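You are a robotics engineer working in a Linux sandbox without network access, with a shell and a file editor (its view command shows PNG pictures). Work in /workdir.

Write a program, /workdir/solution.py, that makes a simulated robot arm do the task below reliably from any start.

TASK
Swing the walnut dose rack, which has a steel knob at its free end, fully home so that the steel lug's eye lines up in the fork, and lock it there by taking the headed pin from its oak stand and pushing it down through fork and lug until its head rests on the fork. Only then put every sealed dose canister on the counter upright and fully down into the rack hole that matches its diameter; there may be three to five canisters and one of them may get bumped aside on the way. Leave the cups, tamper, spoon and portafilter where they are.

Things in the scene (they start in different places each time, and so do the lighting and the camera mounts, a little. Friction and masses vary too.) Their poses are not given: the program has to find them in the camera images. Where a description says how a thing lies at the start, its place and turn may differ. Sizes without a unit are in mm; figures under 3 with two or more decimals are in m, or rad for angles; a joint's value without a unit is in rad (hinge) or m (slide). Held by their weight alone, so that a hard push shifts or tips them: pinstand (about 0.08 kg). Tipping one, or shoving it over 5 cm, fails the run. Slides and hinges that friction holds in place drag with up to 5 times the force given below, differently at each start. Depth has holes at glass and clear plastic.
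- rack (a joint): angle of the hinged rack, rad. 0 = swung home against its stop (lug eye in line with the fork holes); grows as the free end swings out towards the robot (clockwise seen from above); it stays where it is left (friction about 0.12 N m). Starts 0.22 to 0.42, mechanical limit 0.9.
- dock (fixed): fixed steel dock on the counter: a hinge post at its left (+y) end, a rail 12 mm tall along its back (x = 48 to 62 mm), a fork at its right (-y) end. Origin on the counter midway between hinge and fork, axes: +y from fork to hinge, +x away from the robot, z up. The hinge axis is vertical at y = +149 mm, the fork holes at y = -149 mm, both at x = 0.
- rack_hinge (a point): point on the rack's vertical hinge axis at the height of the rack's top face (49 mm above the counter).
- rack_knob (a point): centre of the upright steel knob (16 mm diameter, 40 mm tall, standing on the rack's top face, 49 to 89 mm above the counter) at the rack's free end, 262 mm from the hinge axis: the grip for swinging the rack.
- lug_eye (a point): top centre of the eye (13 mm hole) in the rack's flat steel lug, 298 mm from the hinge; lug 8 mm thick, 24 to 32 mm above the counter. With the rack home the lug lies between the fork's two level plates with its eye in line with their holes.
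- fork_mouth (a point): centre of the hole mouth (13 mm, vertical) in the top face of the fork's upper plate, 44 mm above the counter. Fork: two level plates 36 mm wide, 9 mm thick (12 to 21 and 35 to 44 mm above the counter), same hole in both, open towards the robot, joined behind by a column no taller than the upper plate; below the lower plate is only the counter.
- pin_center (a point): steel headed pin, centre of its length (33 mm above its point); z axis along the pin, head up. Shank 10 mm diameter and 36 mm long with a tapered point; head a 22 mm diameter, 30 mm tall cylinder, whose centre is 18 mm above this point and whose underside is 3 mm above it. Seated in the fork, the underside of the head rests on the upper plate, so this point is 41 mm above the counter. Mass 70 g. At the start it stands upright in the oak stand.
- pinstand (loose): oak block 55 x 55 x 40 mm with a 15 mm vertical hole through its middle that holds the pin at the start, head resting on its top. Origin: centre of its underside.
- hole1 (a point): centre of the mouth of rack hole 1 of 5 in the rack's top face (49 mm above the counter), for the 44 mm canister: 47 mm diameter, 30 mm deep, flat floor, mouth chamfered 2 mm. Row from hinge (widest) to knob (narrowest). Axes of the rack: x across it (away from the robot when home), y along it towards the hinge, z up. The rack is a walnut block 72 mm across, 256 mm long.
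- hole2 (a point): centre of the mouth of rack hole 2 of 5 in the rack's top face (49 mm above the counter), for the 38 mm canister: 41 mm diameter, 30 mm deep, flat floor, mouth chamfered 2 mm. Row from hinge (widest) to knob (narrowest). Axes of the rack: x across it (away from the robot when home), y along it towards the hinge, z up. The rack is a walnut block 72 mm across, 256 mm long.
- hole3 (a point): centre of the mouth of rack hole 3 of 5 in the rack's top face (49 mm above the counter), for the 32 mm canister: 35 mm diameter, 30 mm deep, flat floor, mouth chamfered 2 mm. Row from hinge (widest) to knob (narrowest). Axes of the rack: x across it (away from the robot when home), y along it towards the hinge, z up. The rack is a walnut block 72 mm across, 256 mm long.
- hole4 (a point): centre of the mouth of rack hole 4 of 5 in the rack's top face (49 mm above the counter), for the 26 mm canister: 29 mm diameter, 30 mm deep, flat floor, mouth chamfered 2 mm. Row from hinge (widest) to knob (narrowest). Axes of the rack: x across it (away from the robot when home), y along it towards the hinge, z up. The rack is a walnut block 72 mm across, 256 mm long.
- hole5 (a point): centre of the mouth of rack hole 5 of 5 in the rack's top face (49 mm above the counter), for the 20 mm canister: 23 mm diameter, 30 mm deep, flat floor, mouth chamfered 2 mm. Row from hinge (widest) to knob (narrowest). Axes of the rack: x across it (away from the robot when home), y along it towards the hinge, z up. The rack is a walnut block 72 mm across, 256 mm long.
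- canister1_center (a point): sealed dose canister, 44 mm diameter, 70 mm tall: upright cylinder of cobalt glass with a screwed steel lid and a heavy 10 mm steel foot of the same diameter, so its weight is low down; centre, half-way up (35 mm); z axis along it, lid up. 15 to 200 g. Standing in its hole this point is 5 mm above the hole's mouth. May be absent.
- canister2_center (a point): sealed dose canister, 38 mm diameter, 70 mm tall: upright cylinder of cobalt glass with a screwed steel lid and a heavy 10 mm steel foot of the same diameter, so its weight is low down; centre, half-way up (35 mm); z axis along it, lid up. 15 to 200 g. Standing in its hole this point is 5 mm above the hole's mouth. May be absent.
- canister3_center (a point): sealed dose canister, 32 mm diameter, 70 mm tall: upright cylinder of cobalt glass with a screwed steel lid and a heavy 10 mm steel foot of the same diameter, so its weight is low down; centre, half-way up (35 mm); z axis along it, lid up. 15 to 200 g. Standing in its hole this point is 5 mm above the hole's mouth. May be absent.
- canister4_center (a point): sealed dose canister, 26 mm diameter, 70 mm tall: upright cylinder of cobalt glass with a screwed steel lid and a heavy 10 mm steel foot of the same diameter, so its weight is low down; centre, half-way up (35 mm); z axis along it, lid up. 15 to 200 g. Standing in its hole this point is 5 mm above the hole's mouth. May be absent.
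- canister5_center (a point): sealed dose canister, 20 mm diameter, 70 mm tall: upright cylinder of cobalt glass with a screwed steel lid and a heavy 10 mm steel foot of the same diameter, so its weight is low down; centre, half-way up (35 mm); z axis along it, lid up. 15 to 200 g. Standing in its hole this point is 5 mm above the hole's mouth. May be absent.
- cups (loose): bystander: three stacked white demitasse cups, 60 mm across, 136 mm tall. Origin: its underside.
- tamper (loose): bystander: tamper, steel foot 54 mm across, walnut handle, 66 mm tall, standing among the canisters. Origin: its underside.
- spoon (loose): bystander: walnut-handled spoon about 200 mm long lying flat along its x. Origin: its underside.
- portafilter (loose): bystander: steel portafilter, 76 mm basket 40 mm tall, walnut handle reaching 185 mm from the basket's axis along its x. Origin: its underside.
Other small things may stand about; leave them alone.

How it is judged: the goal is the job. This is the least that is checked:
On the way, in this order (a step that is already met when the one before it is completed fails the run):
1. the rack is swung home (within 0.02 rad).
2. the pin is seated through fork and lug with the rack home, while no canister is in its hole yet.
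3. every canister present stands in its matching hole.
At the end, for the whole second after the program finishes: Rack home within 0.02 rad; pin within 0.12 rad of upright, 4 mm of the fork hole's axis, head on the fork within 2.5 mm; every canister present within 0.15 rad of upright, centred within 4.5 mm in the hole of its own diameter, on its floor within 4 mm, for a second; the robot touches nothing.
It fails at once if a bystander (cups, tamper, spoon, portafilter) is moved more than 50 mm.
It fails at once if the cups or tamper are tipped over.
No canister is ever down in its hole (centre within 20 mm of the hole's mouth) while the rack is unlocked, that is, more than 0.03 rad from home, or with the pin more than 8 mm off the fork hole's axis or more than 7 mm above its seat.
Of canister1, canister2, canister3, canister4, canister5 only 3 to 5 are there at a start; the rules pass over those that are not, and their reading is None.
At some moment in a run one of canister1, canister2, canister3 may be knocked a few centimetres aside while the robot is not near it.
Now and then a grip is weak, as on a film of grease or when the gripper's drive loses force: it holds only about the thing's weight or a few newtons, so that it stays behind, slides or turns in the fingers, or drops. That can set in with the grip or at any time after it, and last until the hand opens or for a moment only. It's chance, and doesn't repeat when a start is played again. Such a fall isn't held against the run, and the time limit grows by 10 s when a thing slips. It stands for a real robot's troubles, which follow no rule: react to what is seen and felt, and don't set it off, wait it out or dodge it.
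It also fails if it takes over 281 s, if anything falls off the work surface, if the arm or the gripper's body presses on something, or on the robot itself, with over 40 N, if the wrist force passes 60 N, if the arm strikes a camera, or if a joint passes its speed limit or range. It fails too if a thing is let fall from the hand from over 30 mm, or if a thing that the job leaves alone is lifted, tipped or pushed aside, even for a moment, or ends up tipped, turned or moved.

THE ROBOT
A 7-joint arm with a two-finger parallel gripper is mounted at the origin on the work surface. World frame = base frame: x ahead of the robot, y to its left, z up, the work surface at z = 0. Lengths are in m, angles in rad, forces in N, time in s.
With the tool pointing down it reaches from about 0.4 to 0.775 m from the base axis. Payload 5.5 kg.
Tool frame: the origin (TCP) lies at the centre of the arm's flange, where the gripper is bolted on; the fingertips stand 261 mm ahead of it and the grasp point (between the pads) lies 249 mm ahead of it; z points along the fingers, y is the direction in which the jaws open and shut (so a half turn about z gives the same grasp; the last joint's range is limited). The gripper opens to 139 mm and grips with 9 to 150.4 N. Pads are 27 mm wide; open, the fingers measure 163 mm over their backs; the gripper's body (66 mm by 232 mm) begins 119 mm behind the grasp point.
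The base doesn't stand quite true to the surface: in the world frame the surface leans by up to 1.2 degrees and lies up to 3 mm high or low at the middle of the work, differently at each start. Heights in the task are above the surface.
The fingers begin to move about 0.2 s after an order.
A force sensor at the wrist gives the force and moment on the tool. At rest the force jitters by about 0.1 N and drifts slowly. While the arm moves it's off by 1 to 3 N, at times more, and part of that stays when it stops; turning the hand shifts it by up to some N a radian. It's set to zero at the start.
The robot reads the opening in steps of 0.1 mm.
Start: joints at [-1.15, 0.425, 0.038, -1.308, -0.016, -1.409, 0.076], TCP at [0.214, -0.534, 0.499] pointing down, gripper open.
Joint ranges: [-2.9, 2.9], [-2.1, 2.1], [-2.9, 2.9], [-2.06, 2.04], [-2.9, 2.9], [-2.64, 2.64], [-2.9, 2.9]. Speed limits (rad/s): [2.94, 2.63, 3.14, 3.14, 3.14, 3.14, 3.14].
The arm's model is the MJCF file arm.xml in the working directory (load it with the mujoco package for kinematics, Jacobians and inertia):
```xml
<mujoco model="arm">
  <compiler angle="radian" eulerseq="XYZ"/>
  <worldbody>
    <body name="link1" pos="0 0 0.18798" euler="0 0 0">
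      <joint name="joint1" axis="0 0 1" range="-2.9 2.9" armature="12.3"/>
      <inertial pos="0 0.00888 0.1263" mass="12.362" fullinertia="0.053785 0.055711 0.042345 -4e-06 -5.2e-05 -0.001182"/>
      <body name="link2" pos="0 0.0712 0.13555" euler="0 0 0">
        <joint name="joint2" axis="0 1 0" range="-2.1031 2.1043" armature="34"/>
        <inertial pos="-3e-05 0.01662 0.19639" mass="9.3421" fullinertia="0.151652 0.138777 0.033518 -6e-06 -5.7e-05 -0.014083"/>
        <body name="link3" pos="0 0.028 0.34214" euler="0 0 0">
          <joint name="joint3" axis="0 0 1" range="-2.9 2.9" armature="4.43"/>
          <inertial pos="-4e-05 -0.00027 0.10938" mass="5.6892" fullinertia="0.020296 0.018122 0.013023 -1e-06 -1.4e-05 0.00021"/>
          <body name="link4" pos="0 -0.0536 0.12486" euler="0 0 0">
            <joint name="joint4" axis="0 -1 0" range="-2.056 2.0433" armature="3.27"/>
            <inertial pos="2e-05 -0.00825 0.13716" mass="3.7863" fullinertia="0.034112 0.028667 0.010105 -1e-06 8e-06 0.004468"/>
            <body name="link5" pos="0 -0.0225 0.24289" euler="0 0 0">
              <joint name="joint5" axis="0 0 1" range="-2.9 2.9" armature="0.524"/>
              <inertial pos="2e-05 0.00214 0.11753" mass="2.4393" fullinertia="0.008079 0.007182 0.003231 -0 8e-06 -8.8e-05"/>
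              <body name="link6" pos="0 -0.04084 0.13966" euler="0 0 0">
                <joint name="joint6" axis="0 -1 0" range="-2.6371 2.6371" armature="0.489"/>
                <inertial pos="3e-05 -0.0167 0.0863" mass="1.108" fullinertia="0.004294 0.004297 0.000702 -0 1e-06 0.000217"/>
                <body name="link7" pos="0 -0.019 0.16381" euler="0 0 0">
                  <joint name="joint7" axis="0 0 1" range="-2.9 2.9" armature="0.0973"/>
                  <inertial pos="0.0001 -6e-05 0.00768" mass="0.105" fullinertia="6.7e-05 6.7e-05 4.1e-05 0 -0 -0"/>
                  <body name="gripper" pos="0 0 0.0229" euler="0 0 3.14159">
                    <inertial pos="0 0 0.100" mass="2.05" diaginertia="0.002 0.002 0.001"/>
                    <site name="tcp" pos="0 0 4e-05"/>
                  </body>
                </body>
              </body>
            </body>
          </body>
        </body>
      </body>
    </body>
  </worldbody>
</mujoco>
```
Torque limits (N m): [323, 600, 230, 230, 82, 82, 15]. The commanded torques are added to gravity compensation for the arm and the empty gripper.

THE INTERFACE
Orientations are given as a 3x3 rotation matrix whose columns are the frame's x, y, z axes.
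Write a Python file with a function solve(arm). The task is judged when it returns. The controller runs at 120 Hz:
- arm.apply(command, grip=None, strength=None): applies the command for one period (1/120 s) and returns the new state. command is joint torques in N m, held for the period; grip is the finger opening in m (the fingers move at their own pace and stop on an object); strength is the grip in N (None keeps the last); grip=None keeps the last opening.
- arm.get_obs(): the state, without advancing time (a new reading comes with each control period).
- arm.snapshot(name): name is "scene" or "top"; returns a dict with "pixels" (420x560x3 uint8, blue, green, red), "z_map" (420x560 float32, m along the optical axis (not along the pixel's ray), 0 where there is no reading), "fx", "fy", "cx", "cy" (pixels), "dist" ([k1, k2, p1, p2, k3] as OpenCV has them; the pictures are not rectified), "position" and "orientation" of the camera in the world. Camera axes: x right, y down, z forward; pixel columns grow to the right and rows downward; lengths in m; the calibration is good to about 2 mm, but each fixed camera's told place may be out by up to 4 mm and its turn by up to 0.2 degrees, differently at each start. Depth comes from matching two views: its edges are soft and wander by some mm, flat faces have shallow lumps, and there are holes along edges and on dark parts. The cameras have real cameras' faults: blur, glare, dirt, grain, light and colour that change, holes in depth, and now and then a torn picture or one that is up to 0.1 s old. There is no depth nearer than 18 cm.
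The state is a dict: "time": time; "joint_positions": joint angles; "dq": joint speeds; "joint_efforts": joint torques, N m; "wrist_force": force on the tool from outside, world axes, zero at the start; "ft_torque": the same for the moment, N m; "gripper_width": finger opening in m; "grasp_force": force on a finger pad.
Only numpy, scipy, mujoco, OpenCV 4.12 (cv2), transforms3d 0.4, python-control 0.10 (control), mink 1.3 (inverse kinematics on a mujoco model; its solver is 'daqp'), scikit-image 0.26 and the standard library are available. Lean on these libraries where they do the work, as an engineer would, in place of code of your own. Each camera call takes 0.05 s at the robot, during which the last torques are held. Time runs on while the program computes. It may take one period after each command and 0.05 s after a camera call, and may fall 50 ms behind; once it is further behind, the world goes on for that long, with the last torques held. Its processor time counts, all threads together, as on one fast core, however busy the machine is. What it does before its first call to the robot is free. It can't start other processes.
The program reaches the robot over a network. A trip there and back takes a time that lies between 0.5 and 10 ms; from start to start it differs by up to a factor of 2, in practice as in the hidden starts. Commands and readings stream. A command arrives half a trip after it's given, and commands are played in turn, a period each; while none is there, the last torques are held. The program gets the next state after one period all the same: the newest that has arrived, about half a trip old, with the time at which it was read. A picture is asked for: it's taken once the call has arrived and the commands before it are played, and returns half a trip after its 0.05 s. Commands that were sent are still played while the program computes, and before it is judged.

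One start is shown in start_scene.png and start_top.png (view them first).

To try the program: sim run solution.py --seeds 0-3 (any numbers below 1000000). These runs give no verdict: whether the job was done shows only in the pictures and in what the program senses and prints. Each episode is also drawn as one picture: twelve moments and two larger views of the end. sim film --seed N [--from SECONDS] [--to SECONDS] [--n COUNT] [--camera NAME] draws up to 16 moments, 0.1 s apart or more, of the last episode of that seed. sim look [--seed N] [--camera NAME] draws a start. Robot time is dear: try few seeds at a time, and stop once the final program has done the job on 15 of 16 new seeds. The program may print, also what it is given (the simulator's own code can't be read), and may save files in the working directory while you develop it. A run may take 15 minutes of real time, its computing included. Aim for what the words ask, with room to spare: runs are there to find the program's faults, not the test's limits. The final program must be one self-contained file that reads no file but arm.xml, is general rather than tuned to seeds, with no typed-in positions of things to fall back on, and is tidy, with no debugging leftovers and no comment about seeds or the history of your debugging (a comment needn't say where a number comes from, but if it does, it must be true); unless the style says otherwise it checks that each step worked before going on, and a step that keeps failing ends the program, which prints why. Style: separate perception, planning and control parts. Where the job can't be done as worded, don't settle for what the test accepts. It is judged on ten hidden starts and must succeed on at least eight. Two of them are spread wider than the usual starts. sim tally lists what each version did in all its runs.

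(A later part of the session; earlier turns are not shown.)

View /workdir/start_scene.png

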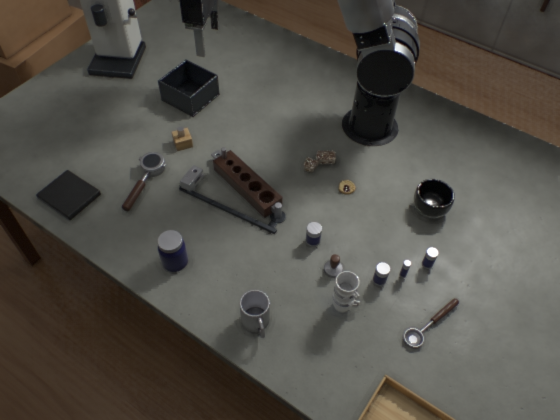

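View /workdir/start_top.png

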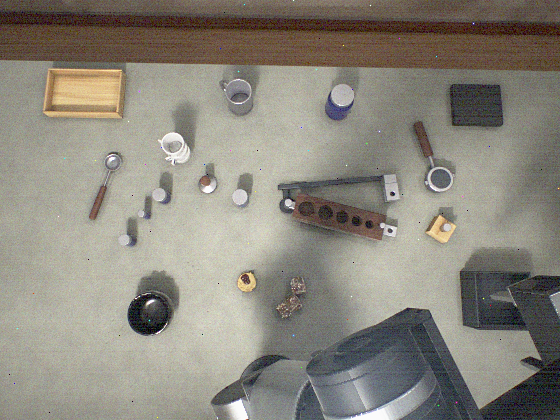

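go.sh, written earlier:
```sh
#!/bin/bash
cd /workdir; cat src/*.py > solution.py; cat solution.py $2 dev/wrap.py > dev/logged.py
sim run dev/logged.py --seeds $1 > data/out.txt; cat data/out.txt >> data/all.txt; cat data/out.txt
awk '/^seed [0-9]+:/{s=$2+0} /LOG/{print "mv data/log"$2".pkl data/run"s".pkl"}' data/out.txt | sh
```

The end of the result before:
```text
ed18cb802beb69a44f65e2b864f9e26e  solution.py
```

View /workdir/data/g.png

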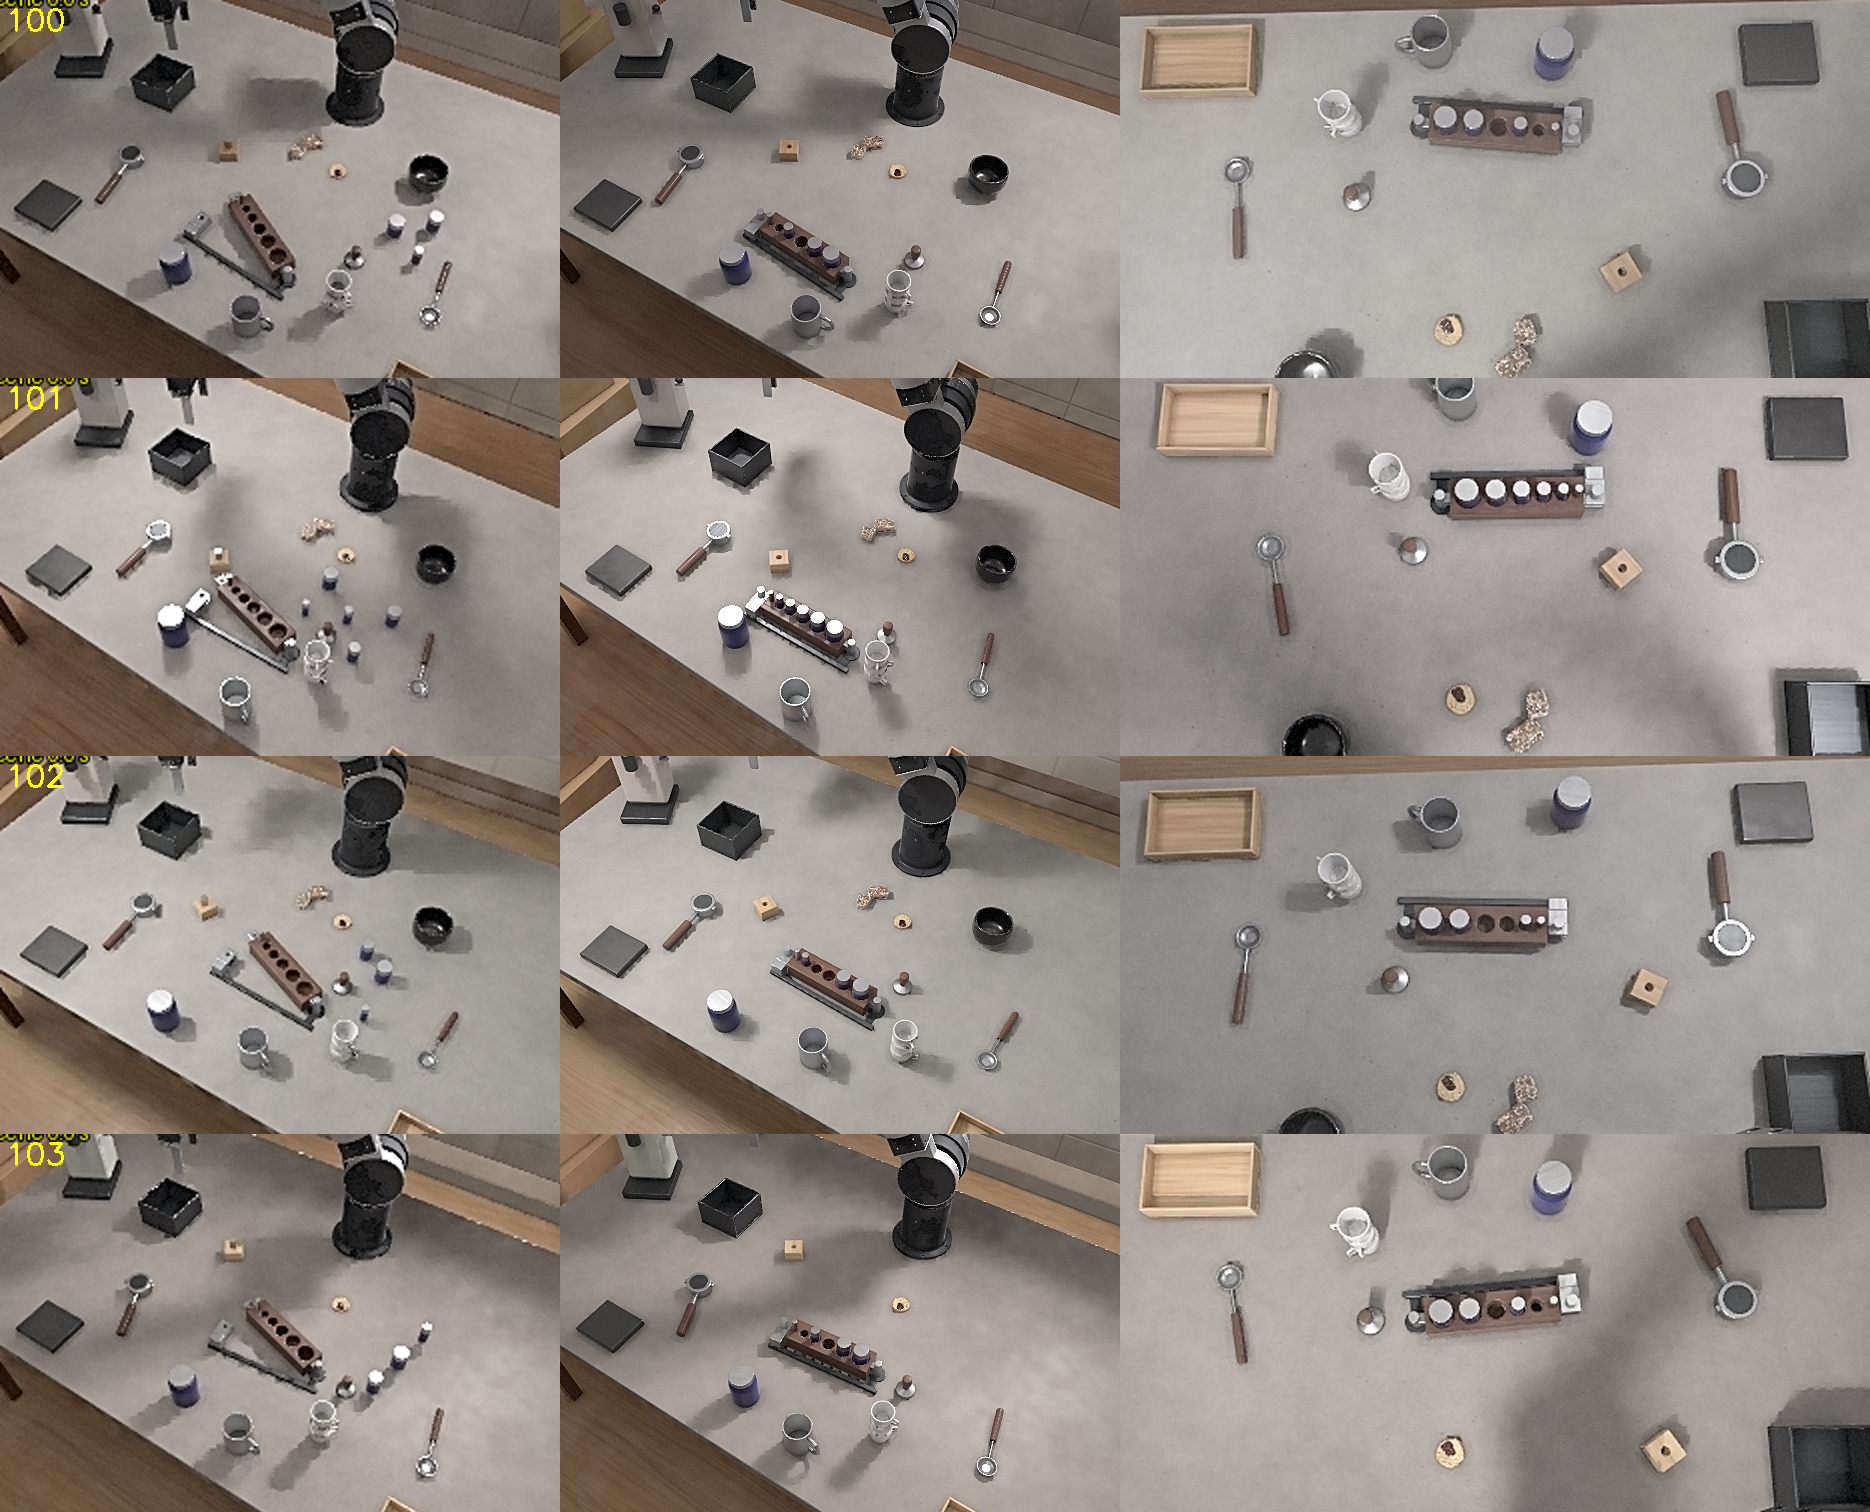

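```bash
cd /workdir; cat > dev/reach.py <<'E'
import sys;sys.path.insert(0,'dev')
from lk import *
class Fake:
    t=0
    def get_obs(s):return dict(time=s.t,joint_positions=s.r.joints.copy() if hasattr(s,'r') else np.array([-1.15, 0.425, 0.038, -1.308, -0.016, -1.409, 0.076]),dq=np.zeros(7),gripper_width=.05,wrist_force=np.zeros(3),grasp_force=0)
    def apply(s,*a):
        s.t+=PERIOD;s.V.append(s.r.speeds.copy());s.E.append(np.linalg.norm(s.r.kinematics.pose(s.r.joints)[:3]-s.r.target[:3]));return s.get_obs()
for rad in (.36,.38,.40,.74,.76,.775,.79):
  for tl in (-.021,0,.021):
    a=Fake();r=Robot(a);a.r=r;a.V=[];a.E=[];R=Rotation.from_rotvec([0,tl,0]).as_matrix()
    r.adopt_frame(Frame(R,WORK_MIDDLE-R@WORK_MIDDLE));home=r.target.copy()
    xy=rad*heading(.4);r.travel(hand_pose(xy,.09,r.nearest_yaw(xy,0)));r.slide([0,0,-.034],.035,9);r.hold(1);r.travel(home)
    V=np.array(a.V);print(rad,tl,'v',abs(V).max().round(2),'acc',(abs(np.diff(V,axis=0)).max()*120).round(1),'err mm',round(max(a.E)*1e3,1))
E
python dev/reach.py
```

```text
0.36 -0.021 v 1.7 acc 13.6 err mm 0.0
0.36 0 v 1.77 acc 173.6 err mm 0.0
0.36 0.021 v 1.76 acc 173.2 err mm 0.0
0.38 -0.021 v 1.66 acc 139.6 err mm 0.0
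0.38 0 v 1.59 acc 155.1 err mm 0.0
0.38 0.021 v 1.35 acc 92.1 err mm 0.0
0.4 -0.021 v 1.41 acc 145.4 err mm 0.0
0.4 0 v 1.17 acc 108.4 err mm 0.0
0.4 0.021 v 1.11 acc 14.6 err mm 0.0
0.74 -0.021 v 1.12 acc 3.6 err mm 0.0
0.74 0 v 1.09 acc 3.7 err mm 0.0
0.74 0.021 v 1.07 acc 4.0 err mm 0.0
0.76 -0.021 v 1.11 acc 3.8 err mm 0.0
0.76 0 v 1.09 acc 4.2 err mm 0.0
0.76 0.021 v 1.07 acc 5.0 err mm 0.0
0.775 -0.021 v 1.11 acc 4.2 err mm 0.0
0.775 0 v 1.09 acc 5.1 err mm 0.0
0.775 0.021 v 1.07 acc 6.9 err mm 0.0
0.79 -0.021 v 1.11 acc 5.3 err mm 0.0
0.79 0 v 1.14 acc 7.9 err mm 0.0
0.79 0.021 v 2.0 acc 480.0 err mm 30.7
```

```bash
cd /workdir; sed -i 's/(.36,.38,.40,.74,.76,.775,.79)/(.36,.38,.40,.42,.44,.48,.775)/;s/(-.021,0,.021)/(-.021,.021)/' dev/reach.py; for g in 0.05 0.03; do sed -i -E "s/ConfigurationLimit\(self.model,.*\)\]/ConfigurationLimit(self.model, gain=$g, min_distance_from_limits=0.03)]/" src/d_ctl.py; echo $g; python dev/reach.py; done
```

```text
0.05
0.36 -0.021 v 1.67 acc 10.1 err mm 0.0
0.36 0.021 v 1.23 acc 15.9 err mm 0.0
0.38 -0.021 v 1.3 acc 14.3 err mm 0.0
0.38 0.021 v 1.16 acc 11.0 err mm 0.0
0.4 -0.021 v 1.23 acc 12.3 err mm 0.0
0.4 0.021 v 1.11 acc 5.7 err mm 0.0
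0.42 -0.021 v 1.18 acc 6.9 err mm 0.0
0.42 0.021 v 1.1 acc 4.2 err mm 0.0
0.44 -0.021 v 1.15 acc 4.1 err mm 0.0
0.44 0.021 v 1.09 acc 4.0 err mm 0.0
0.48 -0.021 v 1.14 acc 3.9 err mm 0.0
0.48 0.021 v 1.09 acc 3.8 err mm 0.0
0.775 -0.021 v 1.11 acc 4.2 err mm 0.0
0.775 0.021 v 1.07 acc 6.9 err mm 0.0
0.03
0.36 -0.021 v 1.6 acc 10.3 err mm 0.0
0.36 0.021 v 1.24 acc 13.5 err mm 0.0
0.38 -0.021 v 1.32 acc 11.5 err mm 0.0
0.38 0.021 v 1.16 acc 11.4 err mm 0.0
0.4 -0.021 v 1.23 acc 11.5 err mm 0.0
0.4 0.021 v 1.11 acc 5.8 err mm 0.0
0.42 -0.021 v 1.18 acc 7.5 err mm 0.0
0.42 0.021 v 1.1 acc 4.2 err mm 0.0
0.44 -0.021 v 1.15 acc 4.1 err mm 0.0
0.44 0.021 v 1.09 acc 4.0 err mm 0.0
0.48 -0.021 v 1.14 acc 3.9 err mm 0.0
0.48 0.021 v 1.09 acc 3.8 err mm 0.0
0.775 -0.021 v 1.11 acc 4.2 err mm 0.0
0.775 0.021 v 1.07 acc 6.9 err mm 0.0
```

```bash
cd /workdir; python - <<'E'
p='src/d_ctl.py';s=open(p).read()
s=s.replace("gain=0.03,","gain=0.05,").replace("def towards(self, joints, pose):","def towards(self, joints, pose, limited=True):").replace("limits=self.limits)","limits=self.limits if limited else [])").replace("joints = self.towards(joints, pose)","joints = self.towards(joints, pose, limited=False)").replace("2.6, 0.04, 0.2, 0.2, 0.15]","2.6, 0.05, 0.2, 0.2, 0.2]")
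open(p,'w').write(s)
E
dev/go.sh 13 dev/inj.py; python dev/pk.py 13
```

```text
seed 13: ran (232.17 s, 8.39 s of it while the program computed)
  peaks (forces smoothed over 0.04 s; joint_speed as a share of its limit): {'wrist_N': 11.05, 'joint_speed': 0.58}
  printed:
       2.6 s  found the rack 0.23 rad from home
      17.4 s  touch corrects the cameras by [-2.9 -1.5 -0.3] mm
      30.5 s  the rack is home
    INJ drop pin
      44.9 s  could not lock the rack: inj
      48.1 s  the pin has fallen
    INJ offset [-0.  0.]
      84.5 s  the rack is locked
    INJ on rack
     101.5 s  could not load a canister: inj
    INJ offset [-0.00137273 -0.00244041]
     122.2 s  the 32 mm canister stands in hole 3
    INJ offset [4.99929318e-03 8.40695024e-05]
     149.6 s  the 38 mm canister stands in hole 2
    INJ lay
     173.8 s  could not load a canister: inj
     178.4 s  a canister has fallen
    INJ offset [-0.00155787  0.0025638 ]
     226.7 s  the 20 mm canister stands in hole 5
     230.0 s  done: the rack is locked and holds 3 canisters
    LOG 81731
seed 13 drawn, picture: /workdir/pics/film_43_13.png
1 run
13 143.1 pose [ 0.66 -0.    0.1  -3.2   0.  ] q [ 0.05  0.72  0.   -1.22  0.01 -1.21  1.67] v [0.   0.02 0.01 0.03 0.   0.05 0.  ] F [ 3.3   0.92 14.85] dt 0.008
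13 144.6 pose [ 0.66  0.    0.1  -3.2   0.  ] q [ 0.05  0.71 -0.   -1.23  0.01 -1.21  1.68] v [0.   0.02 0.01 0.04 0.01 0.05 0.01] F [ 3.49  1.9  15.8 ] dt 0.008
```

```bash
cd /workdir; cat src/*.py > solution.py; md5sum solution.py; (sim run solution.py --seeds 2000-2003; sim run solution.py --seeds 2004-2007) | tee data/final1.txt | grep -v drawn; python dev/ends.py 2004 2005 2006 2007; cp data/g.png data/p1.png;  python dev/ends.py 2000 2001 2002 2003
```

View /workdir/data/g.png

View /workdir/data/p1.png

```text
ad9b45b7c99e1f0d37d972f91a4dfce6  solution.py
seed 2000: ran (142.42 s, 7.5 s of it while the program computed)
  peaks (forces smoothed over 0.04 s; joint_speed as a share of its limit): {'wrist_N': 11.4, 'joint_speed': 0.54}
  printed:
       3.0 s  found the rack 0.34 rad from home
      17.6 s  touch corrects the cameras by [ 0.2 -0.9  2. ] mm
      42.5 s  could not swing the rack home: it was not felt and seen at its stop
      54.4 s  the rack is home
      75.6 s  the rack is locked
      91.9 s  the 20 mm canister stands in hole 5
     113.2 s  the 44 mm canister stands in hole 1
     127.0 s  the grip on the canister is weak: gripping again
     136.1 s  the 32 mm canister stands in hole 3
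     139.3 s  done: the rack is locked and holds 3 canisters
seed 2001: ran (181.26 s, 8.6 s of it while the program computed)
  peaks (forces smoothed over 0.04 s; joint_speed as a share of its limit): {'wrist_N': 9.56, 'joint_speed': 0.54}
  printed:
       3.3 s  found the rack 0.30 rad from home
      18.3 s  touch corrects the cameras by [-0.6 -2.8 -2.8] mm
      31.4 s  the rack is home
      51.7 s  the rack is locked
      69.0 s  the 38 mm canister stands in hole 2
      90.9 s  the 20 mm canister stands in hole 5
     106.1 s  could not load a canister: the grip weakened or the load caught, so it was put down
     130.2 s  the 26 mm canister stands in hole 4
     152.5 s  the 44 mm canister stands in hole 1
     175.8 s  the 32 mm canister stands in hole 3
     179.1 s  done: the rack is locked and holds 5 canisters
seed 2002: ran (170.33 s, 8.13 s of it while the program computed)
  peaks (forces smoothed over 0.04 s; joint_speed as a share of its limit): {'wrist_N': 13.4, 'joint_speed': 0.54}
  printed:
       2.6 s  found the rack 0.36 rad from home
      17.2 s  touch corrects the cameras by [-1.9 -3.9  0.8] mm
      41.9 s  could not swing the rack home: it was not felt and seen at its stop
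      57.5 s  the rack is home
      77.8 s  the rack is locked
      94.9 s  the 38 mm canister stands in hole 2
     117.8 s  the 26 mm canister stands in hole 4
     141.1 s  the 32 mm canister stands in hole 3
     165.1 s  the 20 mm canister stands in hole 5
     168.1 s  done: the rack is locked and holds 4 canisters
seed 2003: ran (149.05 s, 8.67 s of it while the program computed)
  peaks (forces smoothed over 0.04 s; joint_speed as a share of its limit): {'wrist_N': 9.27, 'joint_speed': 0.54}
  printed:
       2.9 s  found the rack 0.41 rad from home
      17.6 s  touch corrects the cameras by [ 1.5 -2.6 -1.8] mm
      31.7 s  the rack is home
      42.1 s  the load is unsteady and there is no place to put it down: going on
      54.9 s  the rack is locked
      75.3 s  the 26 mm canister stands in hole 4
      96.2 s  the 44 mm canister stands in hole 1
     119.6 s  the 38 mm canister stands in hole 2
     144.0 s  the 20 mm canister stands in hole 5
     147.0 s  done: the rack is locked and holds 4 canisters
4 run
seed 2004: ran (167.28 s, 7.21 s of it while the program computed)
  peaks (forces smoothed over 0.04 s; joint_speed as a share of its limit): {'wrist_N': 8.26, 'joint_speed': 0.54}
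  printed:
       3.0 s  found the rack 0.33 rad from home
      17.1 s  touch corrects the cameras by [ 0.2 -0.3  1.8] mm
      30.4 s  the rack is home
      51.0 s  the rack is locked
      68.0 s  the 44 mm canister stands in hole 1
      91.2 s  the 38 mm canister stands in hole 2
     115.1 s  the 20 mm canister stands in hole 5
     137.6 s  the 32 mm canister stands in hole 3
     151.2 s  the grip on the canister is weak: gripping again
     162.1 s  the 26 mm canister stands in hole 4
     165.0 s  done: the rack is locked and holds 5 canisters
seed 2005: ran (207.21 s, 10.45 s of it while the program computed)
  peaks (forces smoothed over 0.04 s; joint_speed as a share of its limit): {'wrist_N': 9.73, 'joint_speed': 0.54}
  printed:
       2.5 s  found the rack 0.22 rad from home
      17.0 s  touch corrects the cameras by [-1.4 -1.1 -1. ] mm
      29.9 s  the rack is home
      48.9 s  the rack is locked
      62.8 s  could not load a canister: the grip weakened or the load caught, so it was put down
      71.0 s  could not load a canister: a canister has moved
      89.5 s  could not load a canister: the grip weakened or the load caught, so it was put down
     114.8 s  the 32 mm canister stands in hole 3
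     134.9 s  the 44 mm canister stands in hole 1
     156.3 s  the 26 mm canister stands in hole 4
     178.4 s  the 38 mm canister stands in hole 2
     201.8 s  the 20 mm canister stands in hole 5
     205.0 s  done: the rack is locked and holds 5 canisters
seed 2006: ran (148.58 s, 7.18 s of it while the program computed)
  peaks (forces smoothed over 0.04 s; joint_speed as a share of its limit): {'wrist_N': 12.32, 'joint_speed': 0.54}
  printed:
       3.0 s  found the rack 0.27 rad from home
      17.9 s  touch corrects the cameras by [-5.6  0.1 -2.7] mm
      32.2 s  the rack is home
      52.8 s  the rack is locked
      63.3 s  the grip on the canister is weak: gripping again
      73.8 s  the 20 mm canister stands in hole 5
      95.9 s  the 38 mm canister stands in hole 2
     109.4 s  the grip on the canister is weak: gripping again
     119.0 s  the 26 mm canister stands in hole 4
     142.8 s  the 44 mm canister stands in hole 1
     146.2 s  done: the rack is locked and holds 4 canisters
seed 2007: ran (139.27 s, 5.95 s of it while the program computed)
  peaks (forces smoothed over 0.04 s; joint_speed as a share of its limit): {'wrist_N': 10.34, 'joint_speed': 0.54}
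  printed:
       3.0 s  found the rack 0.27 rad from home
      17.6 s  touch corrects the cameras by [-1.6 -1.7 -0.5] mm
      30.5 s  the rack is home
      51.0 s  the rack is locked
      69.0 s  the 44 mm canister stands in hole 1
      92.8 s  the 32 mm canister stands in hole 3
     112.9 s  the 38 mm canister stands in hole 2
     134.1 s  the 26 mm canister stands in hole 4
     137.3 s  done: the rack is locked and holds 4 canisters
4 run
```

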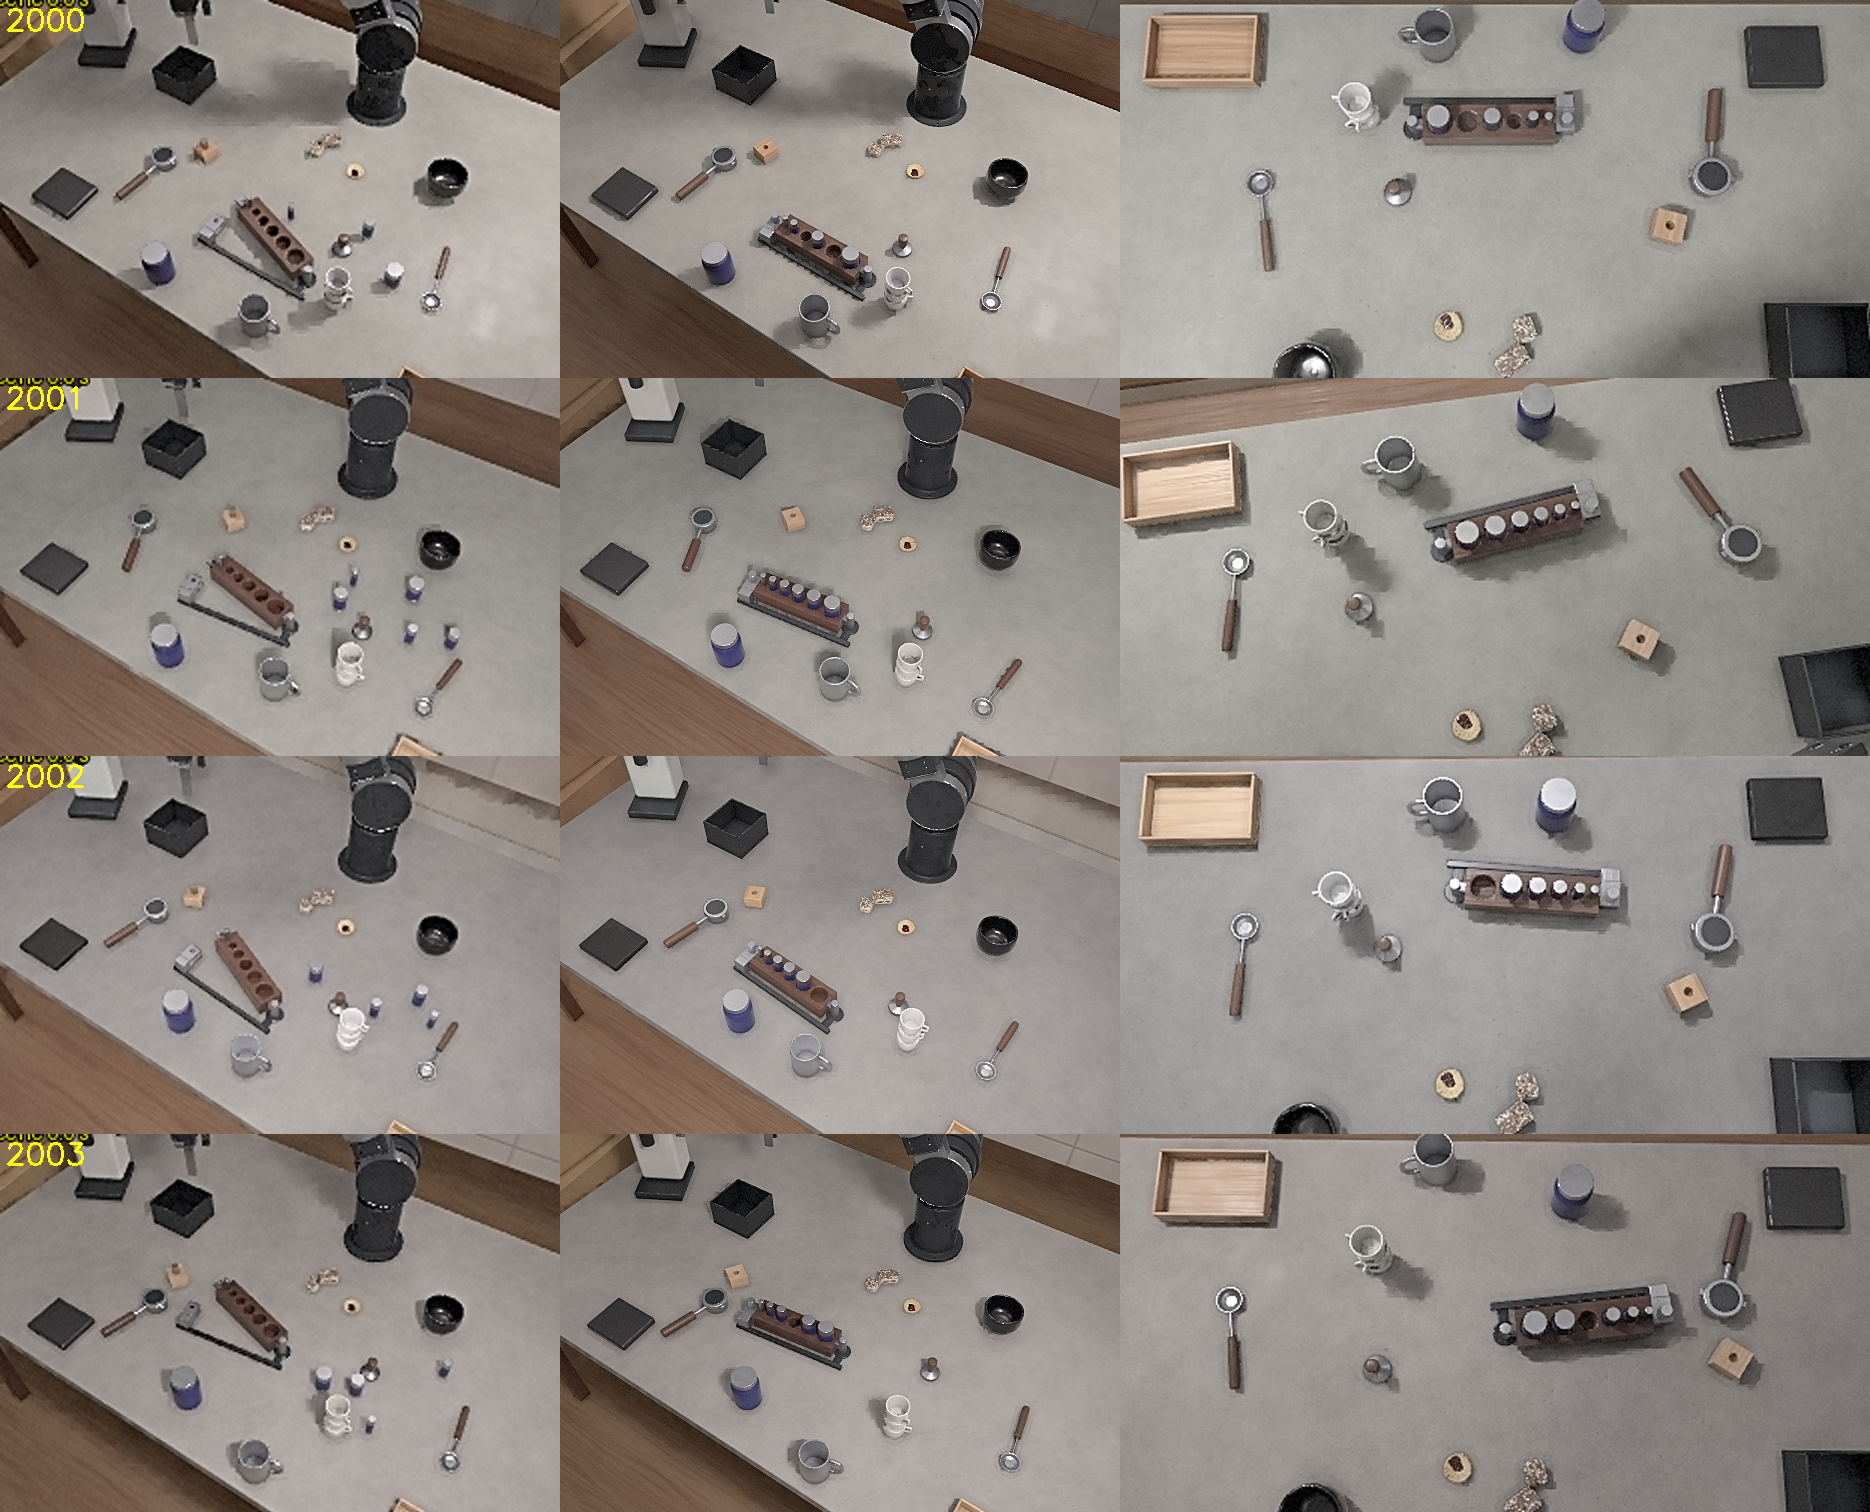

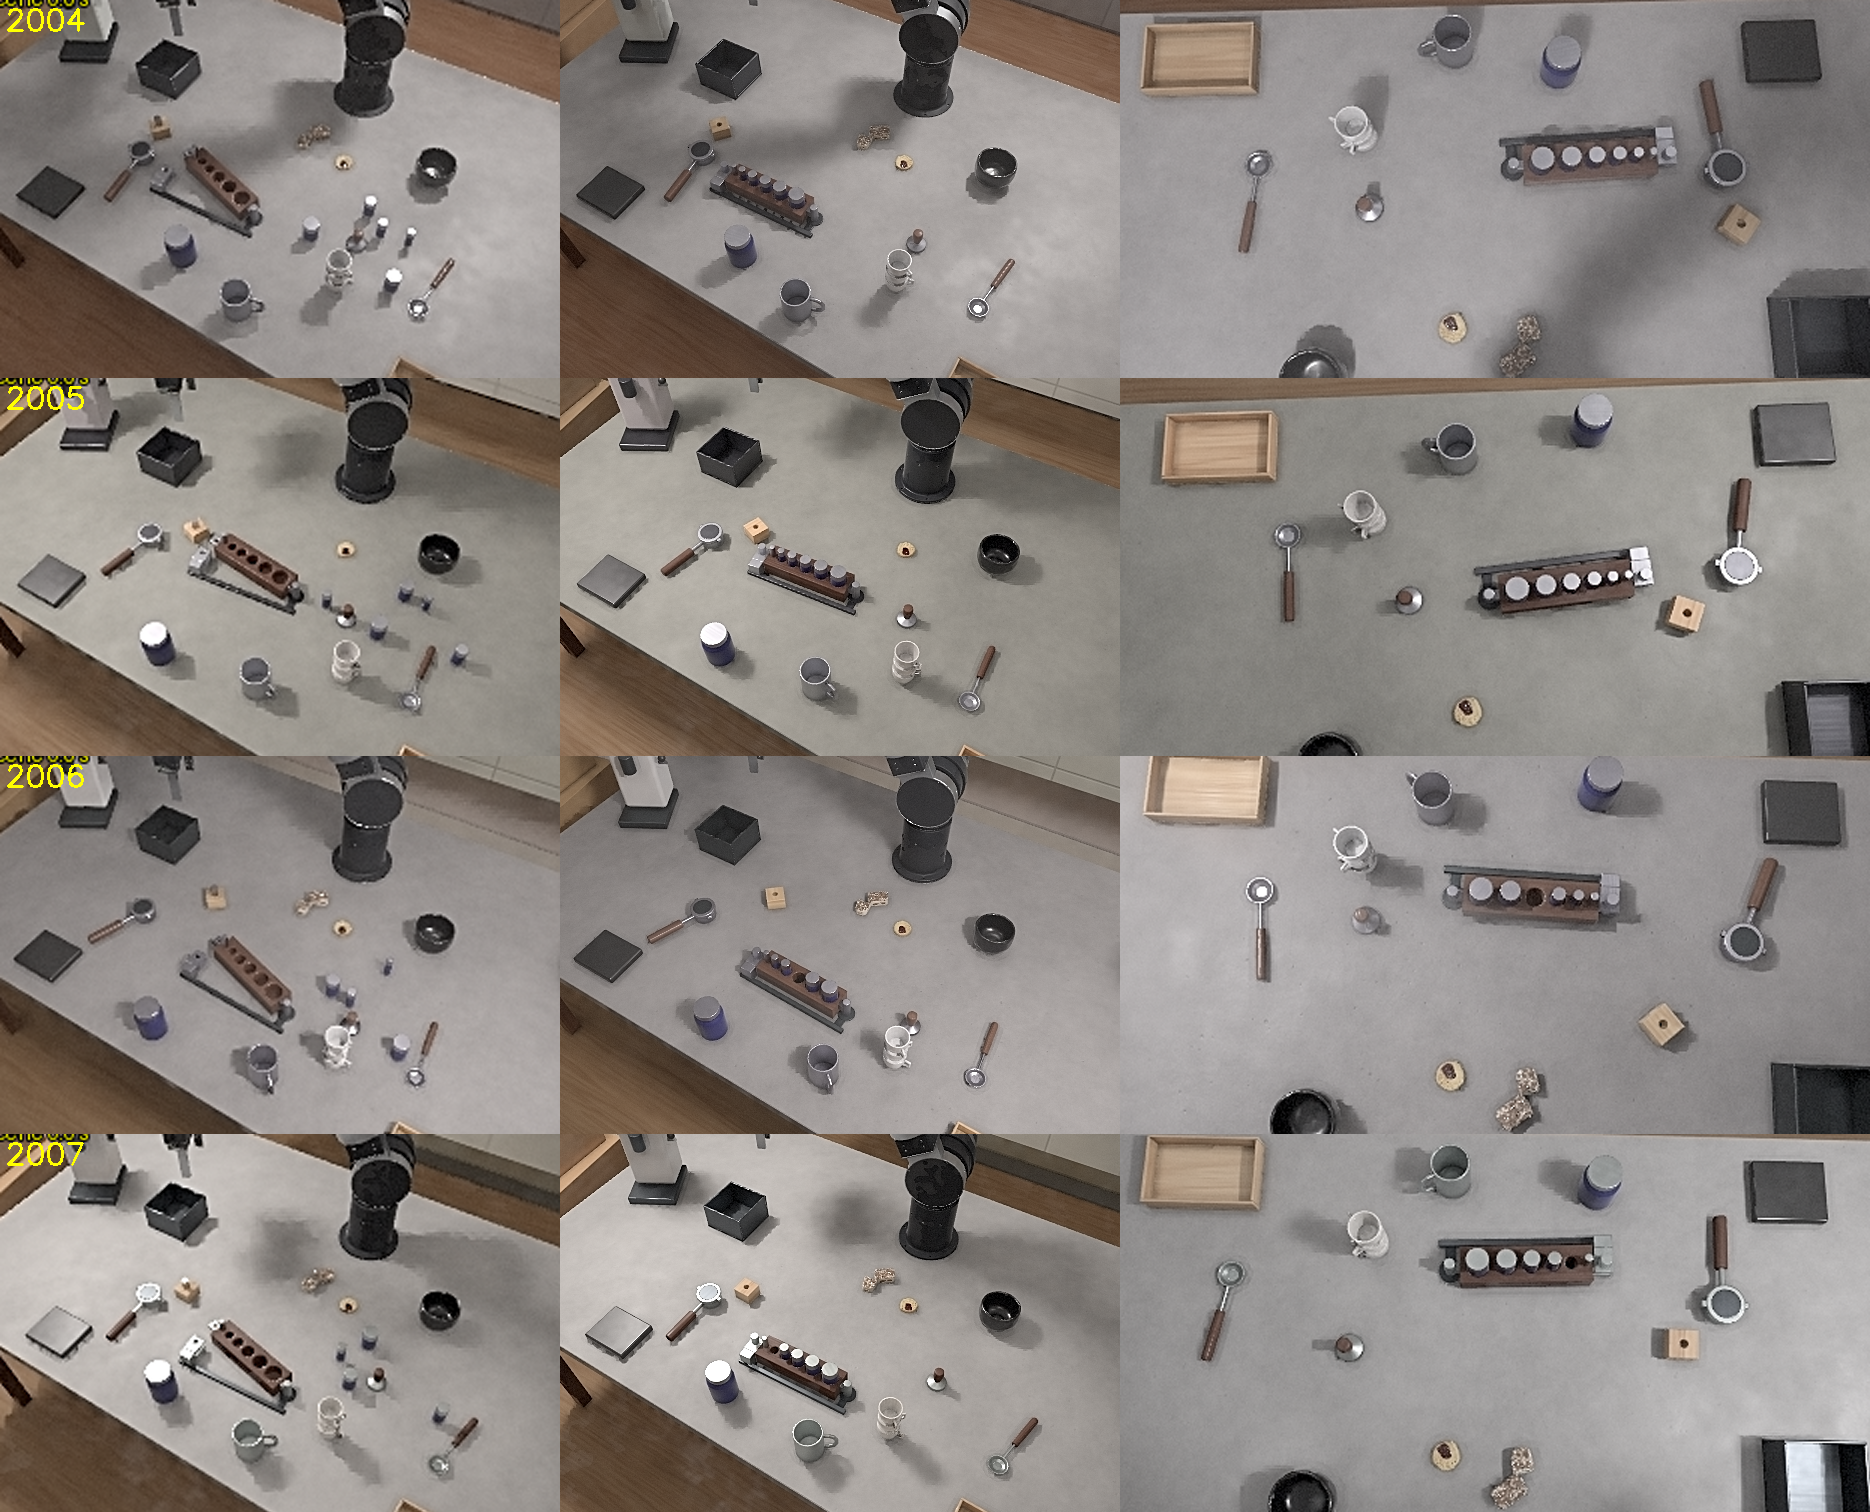

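```bash
cd /workdir; cat > dev/short.py <<'E'

_lock=Job.lock;_load=Job.load
def lock(self):
    if len(self.first_look.canisters)<5: raise Stuck('enough')
    return _lock(self)
def load(self):
    if self.seated: raise Stuck('enough')
    return _load(self)
Job.lock=lock;Job.load=load
E
dev/go.sh 2000,2002,2005 dev/short.py; python dev/pl.py 2002 21 34; cp data/p.png data/p1.png; python dev/pl.py 2000 21 34
```

View /workdir/data/p1.png

View /workdir/data/p.png

```text
seed 2000: ran (56.7 s, 4.06 s of it while the program computed)
  peaks (forces smoothed over 0.04 s; joint_speed as a share of its limit): {'wrist_N': 11.23, 'joint_speed': 0.51}
  printed:
       2.8 s  found the rack 0.34 rad from home
      17.3 s  touch corrects the cameras by [ 0.2 -0.9  2. ] mm
      42.2 s  could not swing the rack home: it was not felt and seen at its stop
      54.5 s  the rack is home
      54.5 s  stopped: enough
    LOG 4323
seed 2002: ran (33.3 s, 2.52 s of it while the program computed)
  peaks (forces smoothed over 0.04 s; joint_speed as a share of its limit): {'wrist_N': 13.64, 'joint_speed': 0.51}
  printed:
       3.0 s  found the rack 0.36 rad from home
      17.6 s  touch corrects the cameras by [-2.  -3.9  0.8] mm
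      31.1 s  the rack is home
      31.1 s  stopped: enough
    LOG 74767
seed 2005: ran (69.13 s, 3.57 s of it while the program computed)
  peaks (forces smoothed over 0.04 s; joint_speed as a share of its limit): {'wrist_N': 9.94, 'joint_speed': 0.54}
  printed:
       2.9 s  found the rack 0.22 rad from home
      17.4 s  touch corrects the cameras by [-1.4 -1.1 -1. ] mm
      30.5 s  the rack is home
      49.5 s  the rack is locked
      67.8 s  the 44 mm canister stands in hole 1
      67.8 s  stopped: enough
    LOG 63014
seed 2000 drawn, picture: /workdir/pics/film_54_2000.png
seed 2002 drawn, picture: /workdir/pics/film_54_2002.png
seed 2005 drawn, picture: /workdir/pics/film_54_2005.png
3 run
```

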